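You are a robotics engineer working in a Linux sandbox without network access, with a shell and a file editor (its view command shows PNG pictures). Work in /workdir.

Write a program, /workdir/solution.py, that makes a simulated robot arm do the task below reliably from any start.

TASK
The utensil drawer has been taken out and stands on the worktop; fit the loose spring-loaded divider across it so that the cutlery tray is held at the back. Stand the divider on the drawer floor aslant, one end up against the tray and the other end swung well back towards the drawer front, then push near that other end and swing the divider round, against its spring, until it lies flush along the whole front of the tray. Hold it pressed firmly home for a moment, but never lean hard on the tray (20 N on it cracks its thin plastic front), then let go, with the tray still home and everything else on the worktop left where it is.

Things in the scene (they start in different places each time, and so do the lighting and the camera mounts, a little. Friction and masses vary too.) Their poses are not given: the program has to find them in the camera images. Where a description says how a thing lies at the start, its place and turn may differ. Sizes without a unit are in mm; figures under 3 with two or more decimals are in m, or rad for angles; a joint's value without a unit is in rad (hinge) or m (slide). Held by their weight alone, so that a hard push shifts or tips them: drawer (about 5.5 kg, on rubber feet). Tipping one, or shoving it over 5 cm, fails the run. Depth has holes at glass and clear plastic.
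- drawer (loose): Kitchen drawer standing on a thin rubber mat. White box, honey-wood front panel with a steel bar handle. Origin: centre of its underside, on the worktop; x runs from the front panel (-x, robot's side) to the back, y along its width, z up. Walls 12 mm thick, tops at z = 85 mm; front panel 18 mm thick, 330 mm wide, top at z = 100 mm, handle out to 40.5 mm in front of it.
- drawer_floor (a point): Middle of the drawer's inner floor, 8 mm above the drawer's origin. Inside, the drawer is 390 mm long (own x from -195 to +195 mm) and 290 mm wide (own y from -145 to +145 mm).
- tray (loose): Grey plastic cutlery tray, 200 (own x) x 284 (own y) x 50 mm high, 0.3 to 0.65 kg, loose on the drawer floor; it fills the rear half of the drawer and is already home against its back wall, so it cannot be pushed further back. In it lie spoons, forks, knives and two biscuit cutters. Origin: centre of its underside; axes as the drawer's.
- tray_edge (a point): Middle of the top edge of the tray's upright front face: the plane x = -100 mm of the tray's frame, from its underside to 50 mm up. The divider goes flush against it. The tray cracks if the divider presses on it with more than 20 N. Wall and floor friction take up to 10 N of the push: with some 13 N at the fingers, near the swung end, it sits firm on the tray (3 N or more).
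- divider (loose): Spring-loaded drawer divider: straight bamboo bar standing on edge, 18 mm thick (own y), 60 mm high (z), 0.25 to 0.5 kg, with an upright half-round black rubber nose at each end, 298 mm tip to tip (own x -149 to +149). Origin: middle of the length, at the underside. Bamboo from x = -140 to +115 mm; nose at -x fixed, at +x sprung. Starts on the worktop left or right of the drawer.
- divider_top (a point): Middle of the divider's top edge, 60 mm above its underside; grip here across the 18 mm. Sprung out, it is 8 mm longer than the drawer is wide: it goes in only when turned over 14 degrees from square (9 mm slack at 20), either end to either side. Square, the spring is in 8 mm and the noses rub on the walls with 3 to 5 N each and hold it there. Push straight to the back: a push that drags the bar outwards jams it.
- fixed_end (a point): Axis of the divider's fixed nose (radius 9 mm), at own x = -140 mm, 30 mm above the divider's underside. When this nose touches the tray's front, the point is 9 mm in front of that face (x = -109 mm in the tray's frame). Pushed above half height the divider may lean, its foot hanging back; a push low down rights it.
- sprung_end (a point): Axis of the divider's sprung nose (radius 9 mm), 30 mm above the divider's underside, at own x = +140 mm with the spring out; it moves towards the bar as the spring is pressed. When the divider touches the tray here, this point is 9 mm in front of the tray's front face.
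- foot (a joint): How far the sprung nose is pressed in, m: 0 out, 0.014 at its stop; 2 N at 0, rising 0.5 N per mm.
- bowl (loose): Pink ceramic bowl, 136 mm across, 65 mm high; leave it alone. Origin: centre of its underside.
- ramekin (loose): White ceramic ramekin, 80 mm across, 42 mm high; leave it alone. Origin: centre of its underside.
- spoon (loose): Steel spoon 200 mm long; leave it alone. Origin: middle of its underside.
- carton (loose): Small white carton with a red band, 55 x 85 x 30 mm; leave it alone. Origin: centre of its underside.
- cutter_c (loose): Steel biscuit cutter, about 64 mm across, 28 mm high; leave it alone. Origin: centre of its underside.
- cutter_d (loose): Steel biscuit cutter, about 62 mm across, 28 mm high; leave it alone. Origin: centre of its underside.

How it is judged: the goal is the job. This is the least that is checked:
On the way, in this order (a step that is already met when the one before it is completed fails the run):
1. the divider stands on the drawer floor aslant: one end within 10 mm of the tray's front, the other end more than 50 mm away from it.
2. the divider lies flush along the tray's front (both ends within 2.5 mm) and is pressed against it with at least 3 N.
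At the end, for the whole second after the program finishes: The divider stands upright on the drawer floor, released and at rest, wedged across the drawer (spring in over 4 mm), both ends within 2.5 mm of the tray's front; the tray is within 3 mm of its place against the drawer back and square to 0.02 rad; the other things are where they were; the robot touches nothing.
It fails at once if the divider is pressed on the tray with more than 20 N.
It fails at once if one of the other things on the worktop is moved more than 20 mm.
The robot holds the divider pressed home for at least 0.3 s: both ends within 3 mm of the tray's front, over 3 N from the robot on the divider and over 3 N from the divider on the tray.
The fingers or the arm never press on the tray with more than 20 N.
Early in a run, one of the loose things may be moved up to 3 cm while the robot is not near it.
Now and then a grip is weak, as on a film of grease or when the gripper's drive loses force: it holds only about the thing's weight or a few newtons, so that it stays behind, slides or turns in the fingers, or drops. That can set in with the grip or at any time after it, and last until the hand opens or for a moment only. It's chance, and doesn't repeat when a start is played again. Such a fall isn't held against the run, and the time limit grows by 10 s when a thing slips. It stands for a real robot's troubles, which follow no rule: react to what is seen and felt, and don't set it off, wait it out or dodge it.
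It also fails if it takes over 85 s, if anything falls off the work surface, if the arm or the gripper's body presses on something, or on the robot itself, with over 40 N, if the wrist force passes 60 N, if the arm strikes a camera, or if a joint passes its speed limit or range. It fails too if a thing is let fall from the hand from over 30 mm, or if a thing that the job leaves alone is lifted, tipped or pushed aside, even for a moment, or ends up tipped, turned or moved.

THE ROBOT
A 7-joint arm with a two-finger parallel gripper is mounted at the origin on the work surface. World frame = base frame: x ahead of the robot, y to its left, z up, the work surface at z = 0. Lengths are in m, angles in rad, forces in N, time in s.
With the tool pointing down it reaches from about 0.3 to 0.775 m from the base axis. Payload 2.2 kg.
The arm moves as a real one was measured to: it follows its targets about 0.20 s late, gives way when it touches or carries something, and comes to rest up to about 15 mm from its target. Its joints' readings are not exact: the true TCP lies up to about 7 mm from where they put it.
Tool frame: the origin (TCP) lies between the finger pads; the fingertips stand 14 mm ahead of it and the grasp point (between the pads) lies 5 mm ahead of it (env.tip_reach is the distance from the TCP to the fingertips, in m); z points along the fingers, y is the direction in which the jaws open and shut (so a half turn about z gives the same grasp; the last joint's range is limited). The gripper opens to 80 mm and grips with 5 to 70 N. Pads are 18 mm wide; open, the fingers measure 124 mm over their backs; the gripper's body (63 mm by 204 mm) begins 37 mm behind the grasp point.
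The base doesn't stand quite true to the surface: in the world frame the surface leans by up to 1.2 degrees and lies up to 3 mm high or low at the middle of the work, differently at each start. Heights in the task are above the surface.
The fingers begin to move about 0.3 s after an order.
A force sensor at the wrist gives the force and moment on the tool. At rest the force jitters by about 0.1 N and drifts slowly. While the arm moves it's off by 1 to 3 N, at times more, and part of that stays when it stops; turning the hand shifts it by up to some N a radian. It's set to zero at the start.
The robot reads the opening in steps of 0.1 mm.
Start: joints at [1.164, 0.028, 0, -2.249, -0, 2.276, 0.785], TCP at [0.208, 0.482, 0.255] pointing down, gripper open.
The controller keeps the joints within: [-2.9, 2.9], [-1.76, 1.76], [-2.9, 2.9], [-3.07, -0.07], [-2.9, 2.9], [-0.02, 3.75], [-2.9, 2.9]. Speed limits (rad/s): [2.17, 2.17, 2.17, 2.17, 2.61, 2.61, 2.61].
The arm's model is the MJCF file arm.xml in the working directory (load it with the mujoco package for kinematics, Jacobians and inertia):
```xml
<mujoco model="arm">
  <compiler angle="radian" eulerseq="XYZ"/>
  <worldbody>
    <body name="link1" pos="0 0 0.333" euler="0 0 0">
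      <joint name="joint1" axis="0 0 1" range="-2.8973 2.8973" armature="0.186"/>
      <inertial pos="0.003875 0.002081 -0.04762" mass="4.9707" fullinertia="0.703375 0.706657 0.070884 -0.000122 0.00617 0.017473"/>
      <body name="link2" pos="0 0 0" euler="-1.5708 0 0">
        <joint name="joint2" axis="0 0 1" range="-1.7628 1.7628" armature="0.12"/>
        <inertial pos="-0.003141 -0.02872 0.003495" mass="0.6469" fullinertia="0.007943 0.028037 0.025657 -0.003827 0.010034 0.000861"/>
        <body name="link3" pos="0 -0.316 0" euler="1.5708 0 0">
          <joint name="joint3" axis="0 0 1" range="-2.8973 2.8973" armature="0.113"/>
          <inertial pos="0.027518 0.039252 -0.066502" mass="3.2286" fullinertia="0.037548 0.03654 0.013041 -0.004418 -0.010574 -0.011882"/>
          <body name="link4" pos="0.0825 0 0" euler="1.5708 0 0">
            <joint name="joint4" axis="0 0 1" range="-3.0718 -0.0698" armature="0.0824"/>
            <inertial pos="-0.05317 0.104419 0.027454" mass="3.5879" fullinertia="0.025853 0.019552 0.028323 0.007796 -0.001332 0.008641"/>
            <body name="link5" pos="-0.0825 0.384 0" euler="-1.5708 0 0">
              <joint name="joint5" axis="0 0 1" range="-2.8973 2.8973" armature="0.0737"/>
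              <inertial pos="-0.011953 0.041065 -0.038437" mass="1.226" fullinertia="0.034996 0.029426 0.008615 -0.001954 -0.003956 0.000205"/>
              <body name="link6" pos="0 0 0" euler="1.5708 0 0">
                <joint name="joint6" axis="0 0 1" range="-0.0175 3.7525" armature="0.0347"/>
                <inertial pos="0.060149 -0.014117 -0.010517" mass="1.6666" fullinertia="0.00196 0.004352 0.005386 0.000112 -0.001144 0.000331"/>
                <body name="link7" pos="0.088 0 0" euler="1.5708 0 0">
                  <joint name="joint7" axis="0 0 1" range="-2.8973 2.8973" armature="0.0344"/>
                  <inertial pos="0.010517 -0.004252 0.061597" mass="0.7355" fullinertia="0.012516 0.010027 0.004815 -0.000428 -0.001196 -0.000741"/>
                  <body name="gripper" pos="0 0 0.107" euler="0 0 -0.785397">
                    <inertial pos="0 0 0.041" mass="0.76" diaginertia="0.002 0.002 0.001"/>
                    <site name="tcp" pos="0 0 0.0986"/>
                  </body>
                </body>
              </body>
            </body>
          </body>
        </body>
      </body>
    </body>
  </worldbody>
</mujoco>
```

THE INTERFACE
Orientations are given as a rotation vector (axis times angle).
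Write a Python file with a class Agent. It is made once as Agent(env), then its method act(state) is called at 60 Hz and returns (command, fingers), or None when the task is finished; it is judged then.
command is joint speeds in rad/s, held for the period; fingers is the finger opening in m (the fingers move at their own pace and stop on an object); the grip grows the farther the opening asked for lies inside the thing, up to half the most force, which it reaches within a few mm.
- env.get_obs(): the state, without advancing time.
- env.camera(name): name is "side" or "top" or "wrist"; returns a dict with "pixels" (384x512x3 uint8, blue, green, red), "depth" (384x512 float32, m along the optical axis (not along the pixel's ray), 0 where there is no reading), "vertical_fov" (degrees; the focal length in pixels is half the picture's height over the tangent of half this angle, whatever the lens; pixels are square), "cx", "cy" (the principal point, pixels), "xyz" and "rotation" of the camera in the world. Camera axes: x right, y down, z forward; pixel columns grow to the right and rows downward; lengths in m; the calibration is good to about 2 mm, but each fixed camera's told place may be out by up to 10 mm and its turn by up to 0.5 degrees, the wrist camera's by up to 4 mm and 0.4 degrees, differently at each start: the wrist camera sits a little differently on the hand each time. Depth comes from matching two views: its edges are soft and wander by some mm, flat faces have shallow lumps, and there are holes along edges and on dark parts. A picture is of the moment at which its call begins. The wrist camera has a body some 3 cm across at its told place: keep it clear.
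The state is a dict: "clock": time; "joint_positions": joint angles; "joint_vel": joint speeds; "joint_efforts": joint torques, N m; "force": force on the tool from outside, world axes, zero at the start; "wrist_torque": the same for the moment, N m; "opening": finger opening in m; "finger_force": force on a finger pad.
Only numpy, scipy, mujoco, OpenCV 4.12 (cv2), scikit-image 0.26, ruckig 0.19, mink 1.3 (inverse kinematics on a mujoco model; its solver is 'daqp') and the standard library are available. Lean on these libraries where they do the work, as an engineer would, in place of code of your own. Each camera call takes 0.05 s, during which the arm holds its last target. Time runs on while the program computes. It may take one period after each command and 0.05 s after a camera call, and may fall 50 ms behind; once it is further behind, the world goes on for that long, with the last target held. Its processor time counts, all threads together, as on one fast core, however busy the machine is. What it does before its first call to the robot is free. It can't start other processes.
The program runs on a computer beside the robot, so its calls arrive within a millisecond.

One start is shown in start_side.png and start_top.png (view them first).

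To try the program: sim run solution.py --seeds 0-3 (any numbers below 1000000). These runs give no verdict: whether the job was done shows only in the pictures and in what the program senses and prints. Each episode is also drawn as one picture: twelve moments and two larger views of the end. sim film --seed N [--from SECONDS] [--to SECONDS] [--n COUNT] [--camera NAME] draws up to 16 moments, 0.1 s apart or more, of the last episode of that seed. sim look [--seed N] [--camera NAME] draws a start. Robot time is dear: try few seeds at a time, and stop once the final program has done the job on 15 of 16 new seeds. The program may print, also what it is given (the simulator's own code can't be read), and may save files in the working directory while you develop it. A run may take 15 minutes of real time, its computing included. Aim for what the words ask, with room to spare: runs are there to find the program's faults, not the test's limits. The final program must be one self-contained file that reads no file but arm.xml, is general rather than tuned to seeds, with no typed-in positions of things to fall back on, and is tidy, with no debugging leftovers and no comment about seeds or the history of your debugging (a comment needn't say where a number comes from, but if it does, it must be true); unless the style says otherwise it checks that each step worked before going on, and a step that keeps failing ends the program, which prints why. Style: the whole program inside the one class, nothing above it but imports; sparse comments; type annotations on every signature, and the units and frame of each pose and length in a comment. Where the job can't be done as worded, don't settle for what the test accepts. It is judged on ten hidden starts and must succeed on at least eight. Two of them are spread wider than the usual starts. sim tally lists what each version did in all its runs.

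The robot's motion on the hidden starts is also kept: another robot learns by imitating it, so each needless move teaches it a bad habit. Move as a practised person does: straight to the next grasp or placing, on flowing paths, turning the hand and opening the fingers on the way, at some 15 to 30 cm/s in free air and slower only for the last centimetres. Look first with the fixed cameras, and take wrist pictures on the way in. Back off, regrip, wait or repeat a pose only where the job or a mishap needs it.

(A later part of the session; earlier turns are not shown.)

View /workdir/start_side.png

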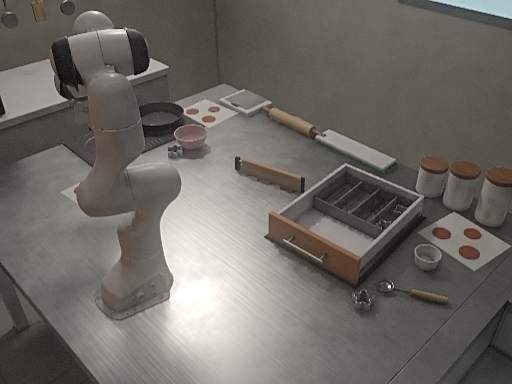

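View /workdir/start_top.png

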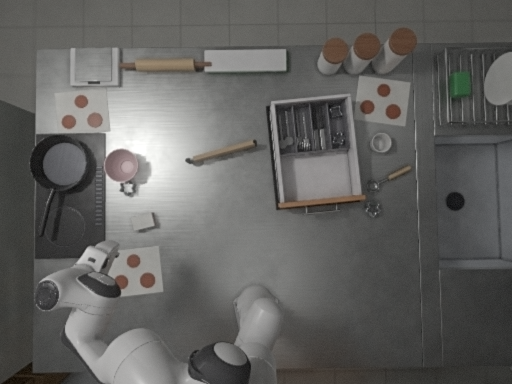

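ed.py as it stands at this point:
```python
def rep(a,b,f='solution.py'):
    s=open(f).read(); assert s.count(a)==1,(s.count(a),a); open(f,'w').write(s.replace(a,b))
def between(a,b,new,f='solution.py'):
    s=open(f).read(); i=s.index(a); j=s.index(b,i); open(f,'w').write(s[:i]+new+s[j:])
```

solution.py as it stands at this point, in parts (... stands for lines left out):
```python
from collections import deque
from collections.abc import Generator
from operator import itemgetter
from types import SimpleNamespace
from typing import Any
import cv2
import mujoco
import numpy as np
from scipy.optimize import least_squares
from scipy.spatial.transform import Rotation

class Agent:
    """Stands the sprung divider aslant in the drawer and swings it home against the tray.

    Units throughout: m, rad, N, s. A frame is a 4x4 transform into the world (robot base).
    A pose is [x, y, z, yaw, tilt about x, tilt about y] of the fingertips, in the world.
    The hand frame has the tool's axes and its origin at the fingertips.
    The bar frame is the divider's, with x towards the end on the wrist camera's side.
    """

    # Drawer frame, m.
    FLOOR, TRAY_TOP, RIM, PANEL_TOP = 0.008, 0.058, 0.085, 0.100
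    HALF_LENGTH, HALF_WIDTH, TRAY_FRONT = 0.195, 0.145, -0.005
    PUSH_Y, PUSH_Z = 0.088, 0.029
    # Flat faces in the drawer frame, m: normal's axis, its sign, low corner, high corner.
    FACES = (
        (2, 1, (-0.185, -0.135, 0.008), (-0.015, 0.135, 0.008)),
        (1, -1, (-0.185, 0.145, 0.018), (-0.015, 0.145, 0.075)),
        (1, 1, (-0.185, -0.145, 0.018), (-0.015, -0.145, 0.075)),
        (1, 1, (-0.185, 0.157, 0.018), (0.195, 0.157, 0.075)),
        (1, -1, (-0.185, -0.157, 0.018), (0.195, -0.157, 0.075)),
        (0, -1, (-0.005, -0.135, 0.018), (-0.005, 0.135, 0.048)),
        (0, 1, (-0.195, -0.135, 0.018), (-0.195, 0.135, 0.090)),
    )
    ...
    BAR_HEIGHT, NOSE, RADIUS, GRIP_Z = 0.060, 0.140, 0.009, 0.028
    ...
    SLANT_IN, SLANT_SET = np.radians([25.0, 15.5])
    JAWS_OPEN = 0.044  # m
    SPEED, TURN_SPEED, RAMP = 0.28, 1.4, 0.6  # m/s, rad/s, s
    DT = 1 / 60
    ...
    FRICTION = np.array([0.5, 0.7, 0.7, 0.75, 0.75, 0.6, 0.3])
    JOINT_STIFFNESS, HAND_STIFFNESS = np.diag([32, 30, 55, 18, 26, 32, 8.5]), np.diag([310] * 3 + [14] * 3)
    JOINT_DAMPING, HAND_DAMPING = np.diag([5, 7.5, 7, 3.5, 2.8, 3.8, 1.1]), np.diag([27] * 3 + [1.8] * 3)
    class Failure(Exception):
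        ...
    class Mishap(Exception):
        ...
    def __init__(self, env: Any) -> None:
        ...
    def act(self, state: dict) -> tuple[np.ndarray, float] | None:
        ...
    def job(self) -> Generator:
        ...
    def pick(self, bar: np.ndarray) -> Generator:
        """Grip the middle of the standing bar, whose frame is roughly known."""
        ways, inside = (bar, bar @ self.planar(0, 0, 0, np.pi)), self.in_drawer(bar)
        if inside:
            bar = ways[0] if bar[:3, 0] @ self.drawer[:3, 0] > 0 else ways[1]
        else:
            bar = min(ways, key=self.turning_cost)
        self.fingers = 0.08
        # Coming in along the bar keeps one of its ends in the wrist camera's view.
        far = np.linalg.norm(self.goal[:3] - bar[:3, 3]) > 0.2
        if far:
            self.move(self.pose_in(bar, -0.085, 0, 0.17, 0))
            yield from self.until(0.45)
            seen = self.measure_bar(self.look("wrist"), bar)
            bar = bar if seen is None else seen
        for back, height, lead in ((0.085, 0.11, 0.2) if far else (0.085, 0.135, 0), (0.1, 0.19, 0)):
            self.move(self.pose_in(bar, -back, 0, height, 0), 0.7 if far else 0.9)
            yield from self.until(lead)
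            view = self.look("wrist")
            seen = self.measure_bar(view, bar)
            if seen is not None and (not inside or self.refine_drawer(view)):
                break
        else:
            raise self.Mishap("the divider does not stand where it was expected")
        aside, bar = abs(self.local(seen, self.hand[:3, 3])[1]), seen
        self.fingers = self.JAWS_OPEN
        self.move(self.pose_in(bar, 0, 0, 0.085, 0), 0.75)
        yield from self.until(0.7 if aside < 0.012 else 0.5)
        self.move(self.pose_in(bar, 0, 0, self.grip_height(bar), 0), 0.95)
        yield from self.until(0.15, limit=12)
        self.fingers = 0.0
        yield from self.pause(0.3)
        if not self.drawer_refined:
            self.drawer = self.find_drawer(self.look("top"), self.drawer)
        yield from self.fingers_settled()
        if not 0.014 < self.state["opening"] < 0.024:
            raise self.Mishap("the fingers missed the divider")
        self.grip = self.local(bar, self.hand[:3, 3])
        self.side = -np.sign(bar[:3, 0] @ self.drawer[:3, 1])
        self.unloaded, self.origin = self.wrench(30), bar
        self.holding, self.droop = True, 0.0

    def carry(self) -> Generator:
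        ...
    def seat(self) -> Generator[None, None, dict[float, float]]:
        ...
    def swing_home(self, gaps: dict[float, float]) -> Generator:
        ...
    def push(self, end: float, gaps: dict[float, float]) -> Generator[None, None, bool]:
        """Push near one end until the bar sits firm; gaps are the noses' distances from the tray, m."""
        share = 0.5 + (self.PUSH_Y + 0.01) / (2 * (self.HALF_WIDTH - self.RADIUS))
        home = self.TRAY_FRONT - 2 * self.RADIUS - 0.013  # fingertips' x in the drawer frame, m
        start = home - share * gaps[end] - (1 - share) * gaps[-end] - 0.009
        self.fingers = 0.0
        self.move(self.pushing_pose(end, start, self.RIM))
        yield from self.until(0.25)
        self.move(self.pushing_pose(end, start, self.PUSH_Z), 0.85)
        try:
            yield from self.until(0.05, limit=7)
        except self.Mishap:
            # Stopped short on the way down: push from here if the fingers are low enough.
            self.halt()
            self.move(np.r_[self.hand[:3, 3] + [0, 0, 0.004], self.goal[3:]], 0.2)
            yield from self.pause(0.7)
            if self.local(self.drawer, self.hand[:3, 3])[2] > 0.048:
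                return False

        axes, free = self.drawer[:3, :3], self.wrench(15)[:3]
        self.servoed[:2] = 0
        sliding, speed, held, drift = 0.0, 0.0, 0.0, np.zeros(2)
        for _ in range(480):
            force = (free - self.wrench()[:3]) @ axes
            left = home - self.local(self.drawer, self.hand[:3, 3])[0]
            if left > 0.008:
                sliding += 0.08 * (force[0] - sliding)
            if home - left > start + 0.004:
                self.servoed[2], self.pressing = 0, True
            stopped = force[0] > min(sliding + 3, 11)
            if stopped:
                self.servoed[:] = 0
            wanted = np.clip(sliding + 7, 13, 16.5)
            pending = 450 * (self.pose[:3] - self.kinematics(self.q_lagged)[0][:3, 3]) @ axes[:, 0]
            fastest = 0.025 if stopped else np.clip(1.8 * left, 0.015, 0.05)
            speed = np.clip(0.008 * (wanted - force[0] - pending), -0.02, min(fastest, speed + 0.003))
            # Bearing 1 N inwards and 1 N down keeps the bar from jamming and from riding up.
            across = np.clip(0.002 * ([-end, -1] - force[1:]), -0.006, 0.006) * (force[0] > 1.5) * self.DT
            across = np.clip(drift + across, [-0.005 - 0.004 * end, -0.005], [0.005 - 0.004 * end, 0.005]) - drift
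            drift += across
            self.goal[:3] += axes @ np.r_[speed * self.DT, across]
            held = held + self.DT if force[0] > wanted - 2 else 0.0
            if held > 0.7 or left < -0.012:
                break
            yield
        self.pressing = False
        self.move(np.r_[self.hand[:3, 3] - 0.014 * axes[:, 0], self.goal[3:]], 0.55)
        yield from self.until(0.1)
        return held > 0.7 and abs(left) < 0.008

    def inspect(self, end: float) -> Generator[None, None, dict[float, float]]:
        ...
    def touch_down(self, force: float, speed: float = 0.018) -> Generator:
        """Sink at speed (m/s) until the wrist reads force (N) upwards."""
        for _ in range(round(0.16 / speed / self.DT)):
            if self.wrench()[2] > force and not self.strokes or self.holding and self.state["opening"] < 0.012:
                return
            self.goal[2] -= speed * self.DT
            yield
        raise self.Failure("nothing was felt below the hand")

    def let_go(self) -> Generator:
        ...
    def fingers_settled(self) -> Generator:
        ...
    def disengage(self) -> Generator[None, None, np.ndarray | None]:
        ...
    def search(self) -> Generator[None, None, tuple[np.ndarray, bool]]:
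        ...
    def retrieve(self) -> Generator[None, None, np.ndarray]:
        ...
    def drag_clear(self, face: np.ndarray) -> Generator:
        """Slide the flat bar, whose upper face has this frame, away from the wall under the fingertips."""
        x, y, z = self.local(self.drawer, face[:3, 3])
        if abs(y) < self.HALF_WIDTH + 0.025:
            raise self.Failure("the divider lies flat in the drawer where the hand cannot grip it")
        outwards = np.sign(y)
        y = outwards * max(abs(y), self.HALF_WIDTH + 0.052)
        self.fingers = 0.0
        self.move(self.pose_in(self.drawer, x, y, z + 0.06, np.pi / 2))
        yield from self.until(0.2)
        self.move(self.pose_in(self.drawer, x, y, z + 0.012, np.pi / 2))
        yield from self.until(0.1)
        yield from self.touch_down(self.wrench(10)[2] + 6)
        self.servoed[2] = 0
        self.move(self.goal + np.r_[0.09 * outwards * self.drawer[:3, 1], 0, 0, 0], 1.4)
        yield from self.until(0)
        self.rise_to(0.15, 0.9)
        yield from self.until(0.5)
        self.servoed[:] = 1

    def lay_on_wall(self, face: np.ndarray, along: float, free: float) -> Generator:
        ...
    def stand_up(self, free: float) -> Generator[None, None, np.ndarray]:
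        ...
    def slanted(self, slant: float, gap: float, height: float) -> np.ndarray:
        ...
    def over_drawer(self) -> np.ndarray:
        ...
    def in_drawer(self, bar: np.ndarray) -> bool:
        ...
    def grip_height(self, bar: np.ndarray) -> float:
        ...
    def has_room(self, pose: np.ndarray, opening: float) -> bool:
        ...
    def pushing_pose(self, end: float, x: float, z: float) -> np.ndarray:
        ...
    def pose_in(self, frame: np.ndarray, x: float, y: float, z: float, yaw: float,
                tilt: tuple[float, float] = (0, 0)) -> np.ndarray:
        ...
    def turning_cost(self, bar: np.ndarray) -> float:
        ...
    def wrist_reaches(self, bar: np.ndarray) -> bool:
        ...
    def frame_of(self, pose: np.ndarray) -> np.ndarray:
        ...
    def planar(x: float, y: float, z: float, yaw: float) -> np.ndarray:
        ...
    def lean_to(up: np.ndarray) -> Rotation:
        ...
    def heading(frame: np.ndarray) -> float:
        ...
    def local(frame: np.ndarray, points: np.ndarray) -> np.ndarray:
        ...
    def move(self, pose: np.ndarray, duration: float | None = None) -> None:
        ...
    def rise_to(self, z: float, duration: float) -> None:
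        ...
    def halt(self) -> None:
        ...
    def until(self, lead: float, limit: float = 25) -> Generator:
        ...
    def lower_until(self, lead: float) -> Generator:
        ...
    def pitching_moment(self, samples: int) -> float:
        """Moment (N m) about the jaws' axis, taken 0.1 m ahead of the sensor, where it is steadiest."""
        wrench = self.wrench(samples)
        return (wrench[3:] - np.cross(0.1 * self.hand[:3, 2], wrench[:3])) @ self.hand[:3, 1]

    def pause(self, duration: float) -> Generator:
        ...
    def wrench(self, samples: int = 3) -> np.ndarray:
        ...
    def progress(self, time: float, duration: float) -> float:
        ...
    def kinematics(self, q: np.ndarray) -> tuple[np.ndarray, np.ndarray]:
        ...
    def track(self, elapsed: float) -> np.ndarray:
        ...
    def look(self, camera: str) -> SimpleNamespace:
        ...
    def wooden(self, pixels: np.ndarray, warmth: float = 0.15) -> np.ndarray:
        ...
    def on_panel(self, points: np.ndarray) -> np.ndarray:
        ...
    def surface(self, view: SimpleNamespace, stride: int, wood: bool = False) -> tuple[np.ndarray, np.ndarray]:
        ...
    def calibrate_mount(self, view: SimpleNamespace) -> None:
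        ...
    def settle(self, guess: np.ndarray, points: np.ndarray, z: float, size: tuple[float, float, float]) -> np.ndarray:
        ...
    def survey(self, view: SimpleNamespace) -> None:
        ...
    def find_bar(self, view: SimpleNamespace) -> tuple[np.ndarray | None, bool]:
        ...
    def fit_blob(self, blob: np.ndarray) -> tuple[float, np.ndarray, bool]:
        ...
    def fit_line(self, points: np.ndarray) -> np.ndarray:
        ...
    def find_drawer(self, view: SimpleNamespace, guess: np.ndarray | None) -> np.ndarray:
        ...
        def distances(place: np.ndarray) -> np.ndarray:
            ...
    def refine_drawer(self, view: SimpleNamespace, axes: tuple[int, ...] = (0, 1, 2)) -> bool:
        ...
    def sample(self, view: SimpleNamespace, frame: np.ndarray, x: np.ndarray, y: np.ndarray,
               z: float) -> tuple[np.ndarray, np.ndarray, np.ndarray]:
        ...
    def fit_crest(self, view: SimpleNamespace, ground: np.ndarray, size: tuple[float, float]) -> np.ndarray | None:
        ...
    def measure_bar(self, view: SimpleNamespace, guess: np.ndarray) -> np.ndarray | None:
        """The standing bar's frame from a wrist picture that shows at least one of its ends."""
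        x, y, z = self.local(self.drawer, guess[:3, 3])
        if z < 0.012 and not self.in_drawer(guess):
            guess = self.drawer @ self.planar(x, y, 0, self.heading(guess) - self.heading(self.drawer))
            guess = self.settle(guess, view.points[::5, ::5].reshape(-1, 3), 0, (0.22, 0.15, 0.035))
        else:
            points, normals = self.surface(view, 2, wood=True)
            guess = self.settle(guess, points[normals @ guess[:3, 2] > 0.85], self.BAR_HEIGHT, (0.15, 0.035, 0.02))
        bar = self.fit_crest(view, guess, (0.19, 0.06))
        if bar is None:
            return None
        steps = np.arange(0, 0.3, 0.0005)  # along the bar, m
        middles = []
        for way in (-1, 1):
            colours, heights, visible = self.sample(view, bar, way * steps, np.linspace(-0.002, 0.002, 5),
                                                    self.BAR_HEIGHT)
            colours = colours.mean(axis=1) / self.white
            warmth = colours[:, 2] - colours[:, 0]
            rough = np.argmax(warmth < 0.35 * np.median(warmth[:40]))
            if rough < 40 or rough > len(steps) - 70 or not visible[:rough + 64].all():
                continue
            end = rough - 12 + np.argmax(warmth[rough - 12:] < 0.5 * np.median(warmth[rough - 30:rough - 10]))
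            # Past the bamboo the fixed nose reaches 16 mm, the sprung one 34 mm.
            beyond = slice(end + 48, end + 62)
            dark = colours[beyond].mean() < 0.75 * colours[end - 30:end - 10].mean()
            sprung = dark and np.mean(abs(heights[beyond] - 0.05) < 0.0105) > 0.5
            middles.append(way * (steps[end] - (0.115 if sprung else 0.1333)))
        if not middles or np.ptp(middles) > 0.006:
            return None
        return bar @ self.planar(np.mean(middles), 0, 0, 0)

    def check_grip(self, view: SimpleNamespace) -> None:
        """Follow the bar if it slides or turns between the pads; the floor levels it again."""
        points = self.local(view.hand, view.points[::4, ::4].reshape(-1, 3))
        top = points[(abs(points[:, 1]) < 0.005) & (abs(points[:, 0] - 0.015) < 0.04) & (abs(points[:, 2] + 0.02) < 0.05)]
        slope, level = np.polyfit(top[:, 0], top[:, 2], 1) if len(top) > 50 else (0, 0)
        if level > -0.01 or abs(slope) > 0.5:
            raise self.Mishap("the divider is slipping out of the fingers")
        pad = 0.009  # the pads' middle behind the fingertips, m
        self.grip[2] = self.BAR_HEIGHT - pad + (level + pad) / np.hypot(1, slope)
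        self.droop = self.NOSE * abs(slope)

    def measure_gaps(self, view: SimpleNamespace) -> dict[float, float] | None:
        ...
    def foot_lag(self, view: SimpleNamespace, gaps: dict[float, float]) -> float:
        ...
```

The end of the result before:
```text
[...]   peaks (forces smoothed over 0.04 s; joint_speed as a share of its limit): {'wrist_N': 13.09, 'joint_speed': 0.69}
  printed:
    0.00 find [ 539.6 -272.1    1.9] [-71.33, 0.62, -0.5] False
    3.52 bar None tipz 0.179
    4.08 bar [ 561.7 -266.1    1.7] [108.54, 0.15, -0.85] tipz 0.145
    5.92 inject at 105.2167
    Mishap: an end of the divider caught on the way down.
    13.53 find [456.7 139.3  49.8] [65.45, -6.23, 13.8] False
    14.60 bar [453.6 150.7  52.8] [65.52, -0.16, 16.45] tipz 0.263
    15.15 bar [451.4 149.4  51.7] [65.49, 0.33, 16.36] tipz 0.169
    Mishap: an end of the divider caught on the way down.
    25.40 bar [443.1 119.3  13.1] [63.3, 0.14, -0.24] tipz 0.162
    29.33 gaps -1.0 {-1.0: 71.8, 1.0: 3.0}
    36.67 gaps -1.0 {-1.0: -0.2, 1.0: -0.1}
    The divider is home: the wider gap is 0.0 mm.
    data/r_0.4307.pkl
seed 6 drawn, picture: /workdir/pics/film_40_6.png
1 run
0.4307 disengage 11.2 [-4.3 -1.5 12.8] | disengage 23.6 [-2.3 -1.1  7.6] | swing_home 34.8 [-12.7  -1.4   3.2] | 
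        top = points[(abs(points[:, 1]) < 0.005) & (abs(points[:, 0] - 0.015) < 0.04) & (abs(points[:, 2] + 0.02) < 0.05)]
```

```bash
cd /workdir; python - <<'E'
from ed import *
rep("        return (wrench[3:] - np.cross(0.1 * self.hand[:3, 2], wrench[:3])) @ self.hand[:3, 1]","        own_weight = np.cross(self.hand[:3, 2], [0, 0, -1.5])\n        return (wrench[3:] - own_weight - np.cross(0.1 * self.hand[:3, 2], wrench[:3])) @ self.hand[:3, 1]")
rep("if z < 0.012 and not","if z < 0.025 and not")
rep('''            self.drawer = self.find_drawer(self.look("top"), self.drawer)
''','''            # The drawer may have been moved since; its height is better known from the bar's.
            drawer = self.find_drawer(self.look("top"), self.drawer)
            self.drawer = drawer @ self.planar(0, 0, self.local(drawer, bar[:3, 3])[2], 0)
''')
rep("points[(abs(points[:, 1]) < 0.005) & (abs(points[:, 0] - 0.015) < 0.04) & (abs(points[:, 2] + 0.02) < 0.05)]","points[np.all(abs(points - [0.015, 0, -0.02]) < [0.04, 0.005, 0.05], axis=1)]")
rep('''            if self.wrench()[2] > force and not self.strokes or self.holding and self.state["opening"] < 0.012:
''','''            dropped = self.holding and self.state["opening"] < 0.012
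            if dropped or (self.wrench()[2] > force and not self.strokes):
''')
rep("self.wrench(10)[2] + 6","self.wrench(10)[2] + 8")
rep("            pending = 450","            # The force (N) still to come as the arm catches up with its target.\n            pending = 450")
rep('''    The bar frame is the divider's, with x towards the end on the wrist camera's side.
''','''    The bar frame is the divider's, with x towards the end on the wrist camera's side.
    Lengths passed to pose_in, or read from local, are in the frame named in that call.
''')
E
sim run solution.py --seeds 100-107
```

```text
seed 100: ran (20.69 s, 0.06 s of it while the program computed)
  peaks (forces smoothed over 0.04 s; joint_speed as a share of its limit): {'wrist_N': 13.93, 'joint_speed': 0.7}
  printed:
    The divider is home: the wider gap is 0.0 mm.
seed 101: ran (19.58 s, 0.05 s of it while the program computed)
  peaks (forces smoothed over 0.04 s; joint_speed as a share of its limit): {'wrist_N': 13.82, 'joint_speed': 0.64}
  printed:
    The divider is home: the wider gap is 0.3 mm.
seed 102: ran (20.51 s, 0.06 s of it while the program computed)
  peaks (forces smoothed over 0.04 s; joint_speed as a share of its limit): {'wrist_N': 13.35, 'joint_speed': 0.7}
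  printed:
    The divider is home: the wider gap is 0.7 mm.
seed 103: ran (19.9 s, 0.05 s of it while the program computed)
  peaks (forces smoothed over 0.04 s; joint_speed as a share of its limit): {'wrist_N': 12.97, 'joint_speed': 0.55}
  printed:
    The divider is home: the wider gap is 0.6 mm.
seed 104: ran (19.82 s, 0.06 s of it while the program computed)
  peaks (forces smoothed over 0.04 s; joint_speed as a share of its limit): {'wrist_N': 12.78, 'joint_speed': 0.69}
  printed:
    The divider is home: the wider gap is 0.4 mm.
seed 105: ran (21.0 s, 0.05 s of it while the program computed)
  peaks (forces smoothed over 0.04 s; joint_speed as a share of its limit): {'wrist_N': 13.69, 'joint_speed': 0.69}
  printed:
    The divider is home: the wider gap is 0.8 mm.
seed 106: ran (18.53 s, 0.05 s of it while the program computed)
  peaks (forces smoothed over 0.04 s; joint_speed as a share of its limit): {'wrist_N': 12.44, 'joint_speed': 0.69}
  printed:
    The divider is home: the wider gap is 0.0 mm.
seed 107: ran (41.68 s, 0.06 s of it while the program computed)
  peaks (forces smoothed over 0.04 s; joint_speed as a share of its limit): {'wrist_N': 31.49, 'joint_speed': 0.69}
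  printed:
    Mishap: the hand met something on its way.
    The divider is home: the wider gap is 0.0 mm.
seed 100 drawn, picture: /workdir/pics/film_48_100.png
seed 101 drawn, picture: /workdir/pics/film_48_101.png
seed 102 drawn, picture: /workdir/pics/film_48_102.png
seed 103 drawn, picture: /workdir/pics/film_48_103.png
seed 104 drawn, picture: /workdir/pics/film_48_104.png
seed 105 drawn, picture: /workdir/pics/film_48_105.png
seed 106 drawn, picture: /workdir/pics/film_48_106.png
seed 107 drawn, picture: /workdir/pics/film_48_107.png
8 run
```

```bash
cd /workdir; sim tally | tail -4; sim film --seed 107 --from 3 --to 12 --n 16 --camera wrist; cp $(ls -t pics/part*|head -1) a.png
```

View /workdir/pics/film_48_107.png

View /workdir/a.png

```text
version 8, inj.py: 5 runs, on seeds 0-3,5; peak wrist force 14 N, highest fall 85 mm, largest shift of a thing to be left alone 2 mm
version 9, inj.py: 3 runs, on seeds 0,6-7; peak wrist force 33 N, highest fall 30 mm, largest shift of a thing to be left alone 2 mm
version 10, inj.py: 1 runs, on seeds 6; peak wrist force 13 N, highest fall 0 mm, largest shift of a thing to be left alone 2 mm
version 11, solution.py as it stands: 8 runs, on seeds 100-107; peak wrist force 32 N, highest fall 0 mm, largest shift of a thing to be left alone 2 mm
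picture: /workdir/pics/part_3_107.png
```

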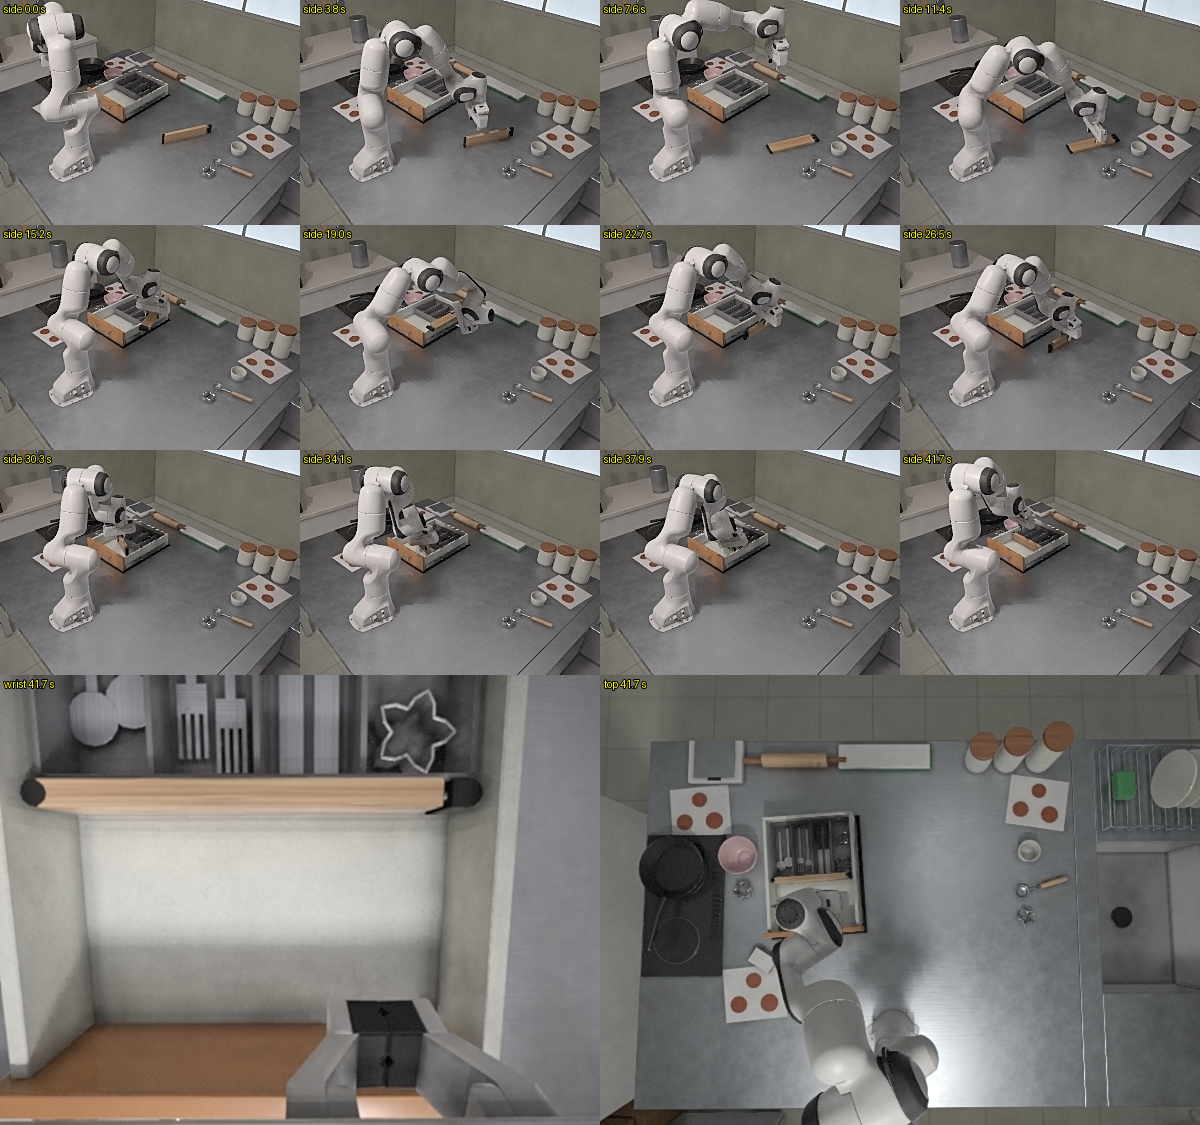

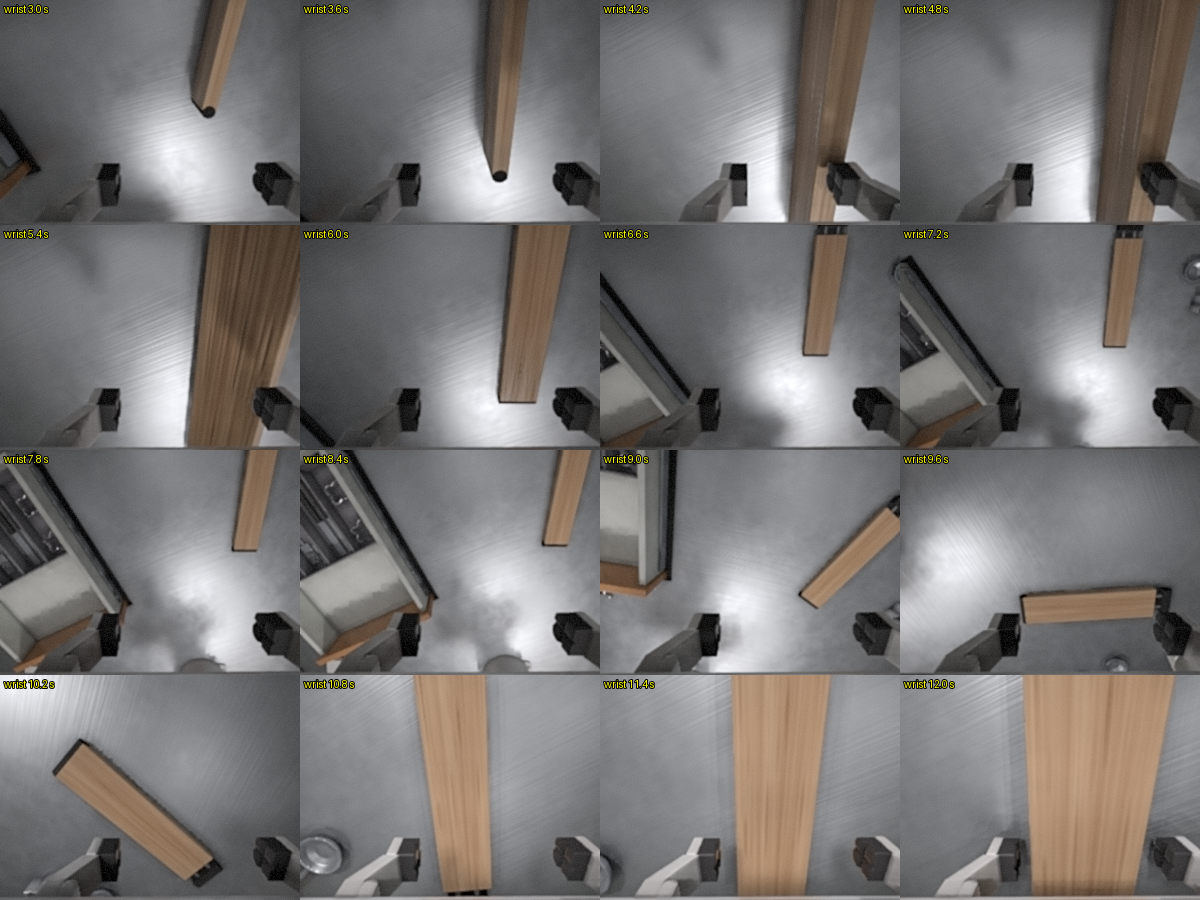

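```bash
cd /workdir; sim tally; sim film --seed 107 --from 3.1 --to 4.2 --n 12 --camera wrist; cp $(ls -t pics/part*|head -1) a.png
```

View /workdir/a.png

```text
version 1, probe.py: 8 runs, on seeds 0-7; peak wrist force 0 N, highest fall 0 mm, largest shift of a thing to be left alone 0 mm
version 2, probe2.py: 2 runs, on seeds 0-1; peak wrist force 13 N, highest fall 0 mm, largest shift of a thing to be left alone 0 mm
version 3, dbg.py: 2 runs, on seeds 0-1; peak wrist force 16 N, highest fall 0 mm, largest shift of a thing to be left alone 1 mm
version 4, dbg.py: 8 runs, on seeds 2-9; peak wrist force 21 N, highest fall 0 mm, largest shift of a thing to be left alone 1 mm
version 5, dbg.py: 3 runs, on seeds 3,5,9; peak wrist force 14 N, highest fall 0 mm, largest shift of a thing to be left alone 1 mm
version 6, inj.py: 5 runs, on seeds 0-4; peak wrist force 22 N, highest fall 82 mm, largest shift of a thing to be left alone 2 mm
version 7, inj.py: 3 runs, on seeds 1-2,4; peak wrist force 26 N, highest fall 93 mm, largest shift of a thing to be left alone 1 mm
version 8, inj.py: 5 runs, on seeds 0-3,5; peak wrist force 14 N, highest fall 85 mm, largest shift of a thing to be left alone 2 mm
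version 9, inj.py: 3 runs, on seeds 0,6-7; peak wrist force 33 N, highest fall 30 mm, largest shift of a thing to be left alone 2 mm
version 10, inj.py: 1 runs, on seeds 6; peak wrist force 13 N, highest fall 0 mm, largest shift of a thing to be left alone 2 mm
version 11, solution.py as it stands: 8 runs, on seeds 100-107; peak wrist force 32 N, highest fall 0 mm, largest shift of a thing to be left alone 2 mm
picture: /workdir/pics/part_4_107.png
```

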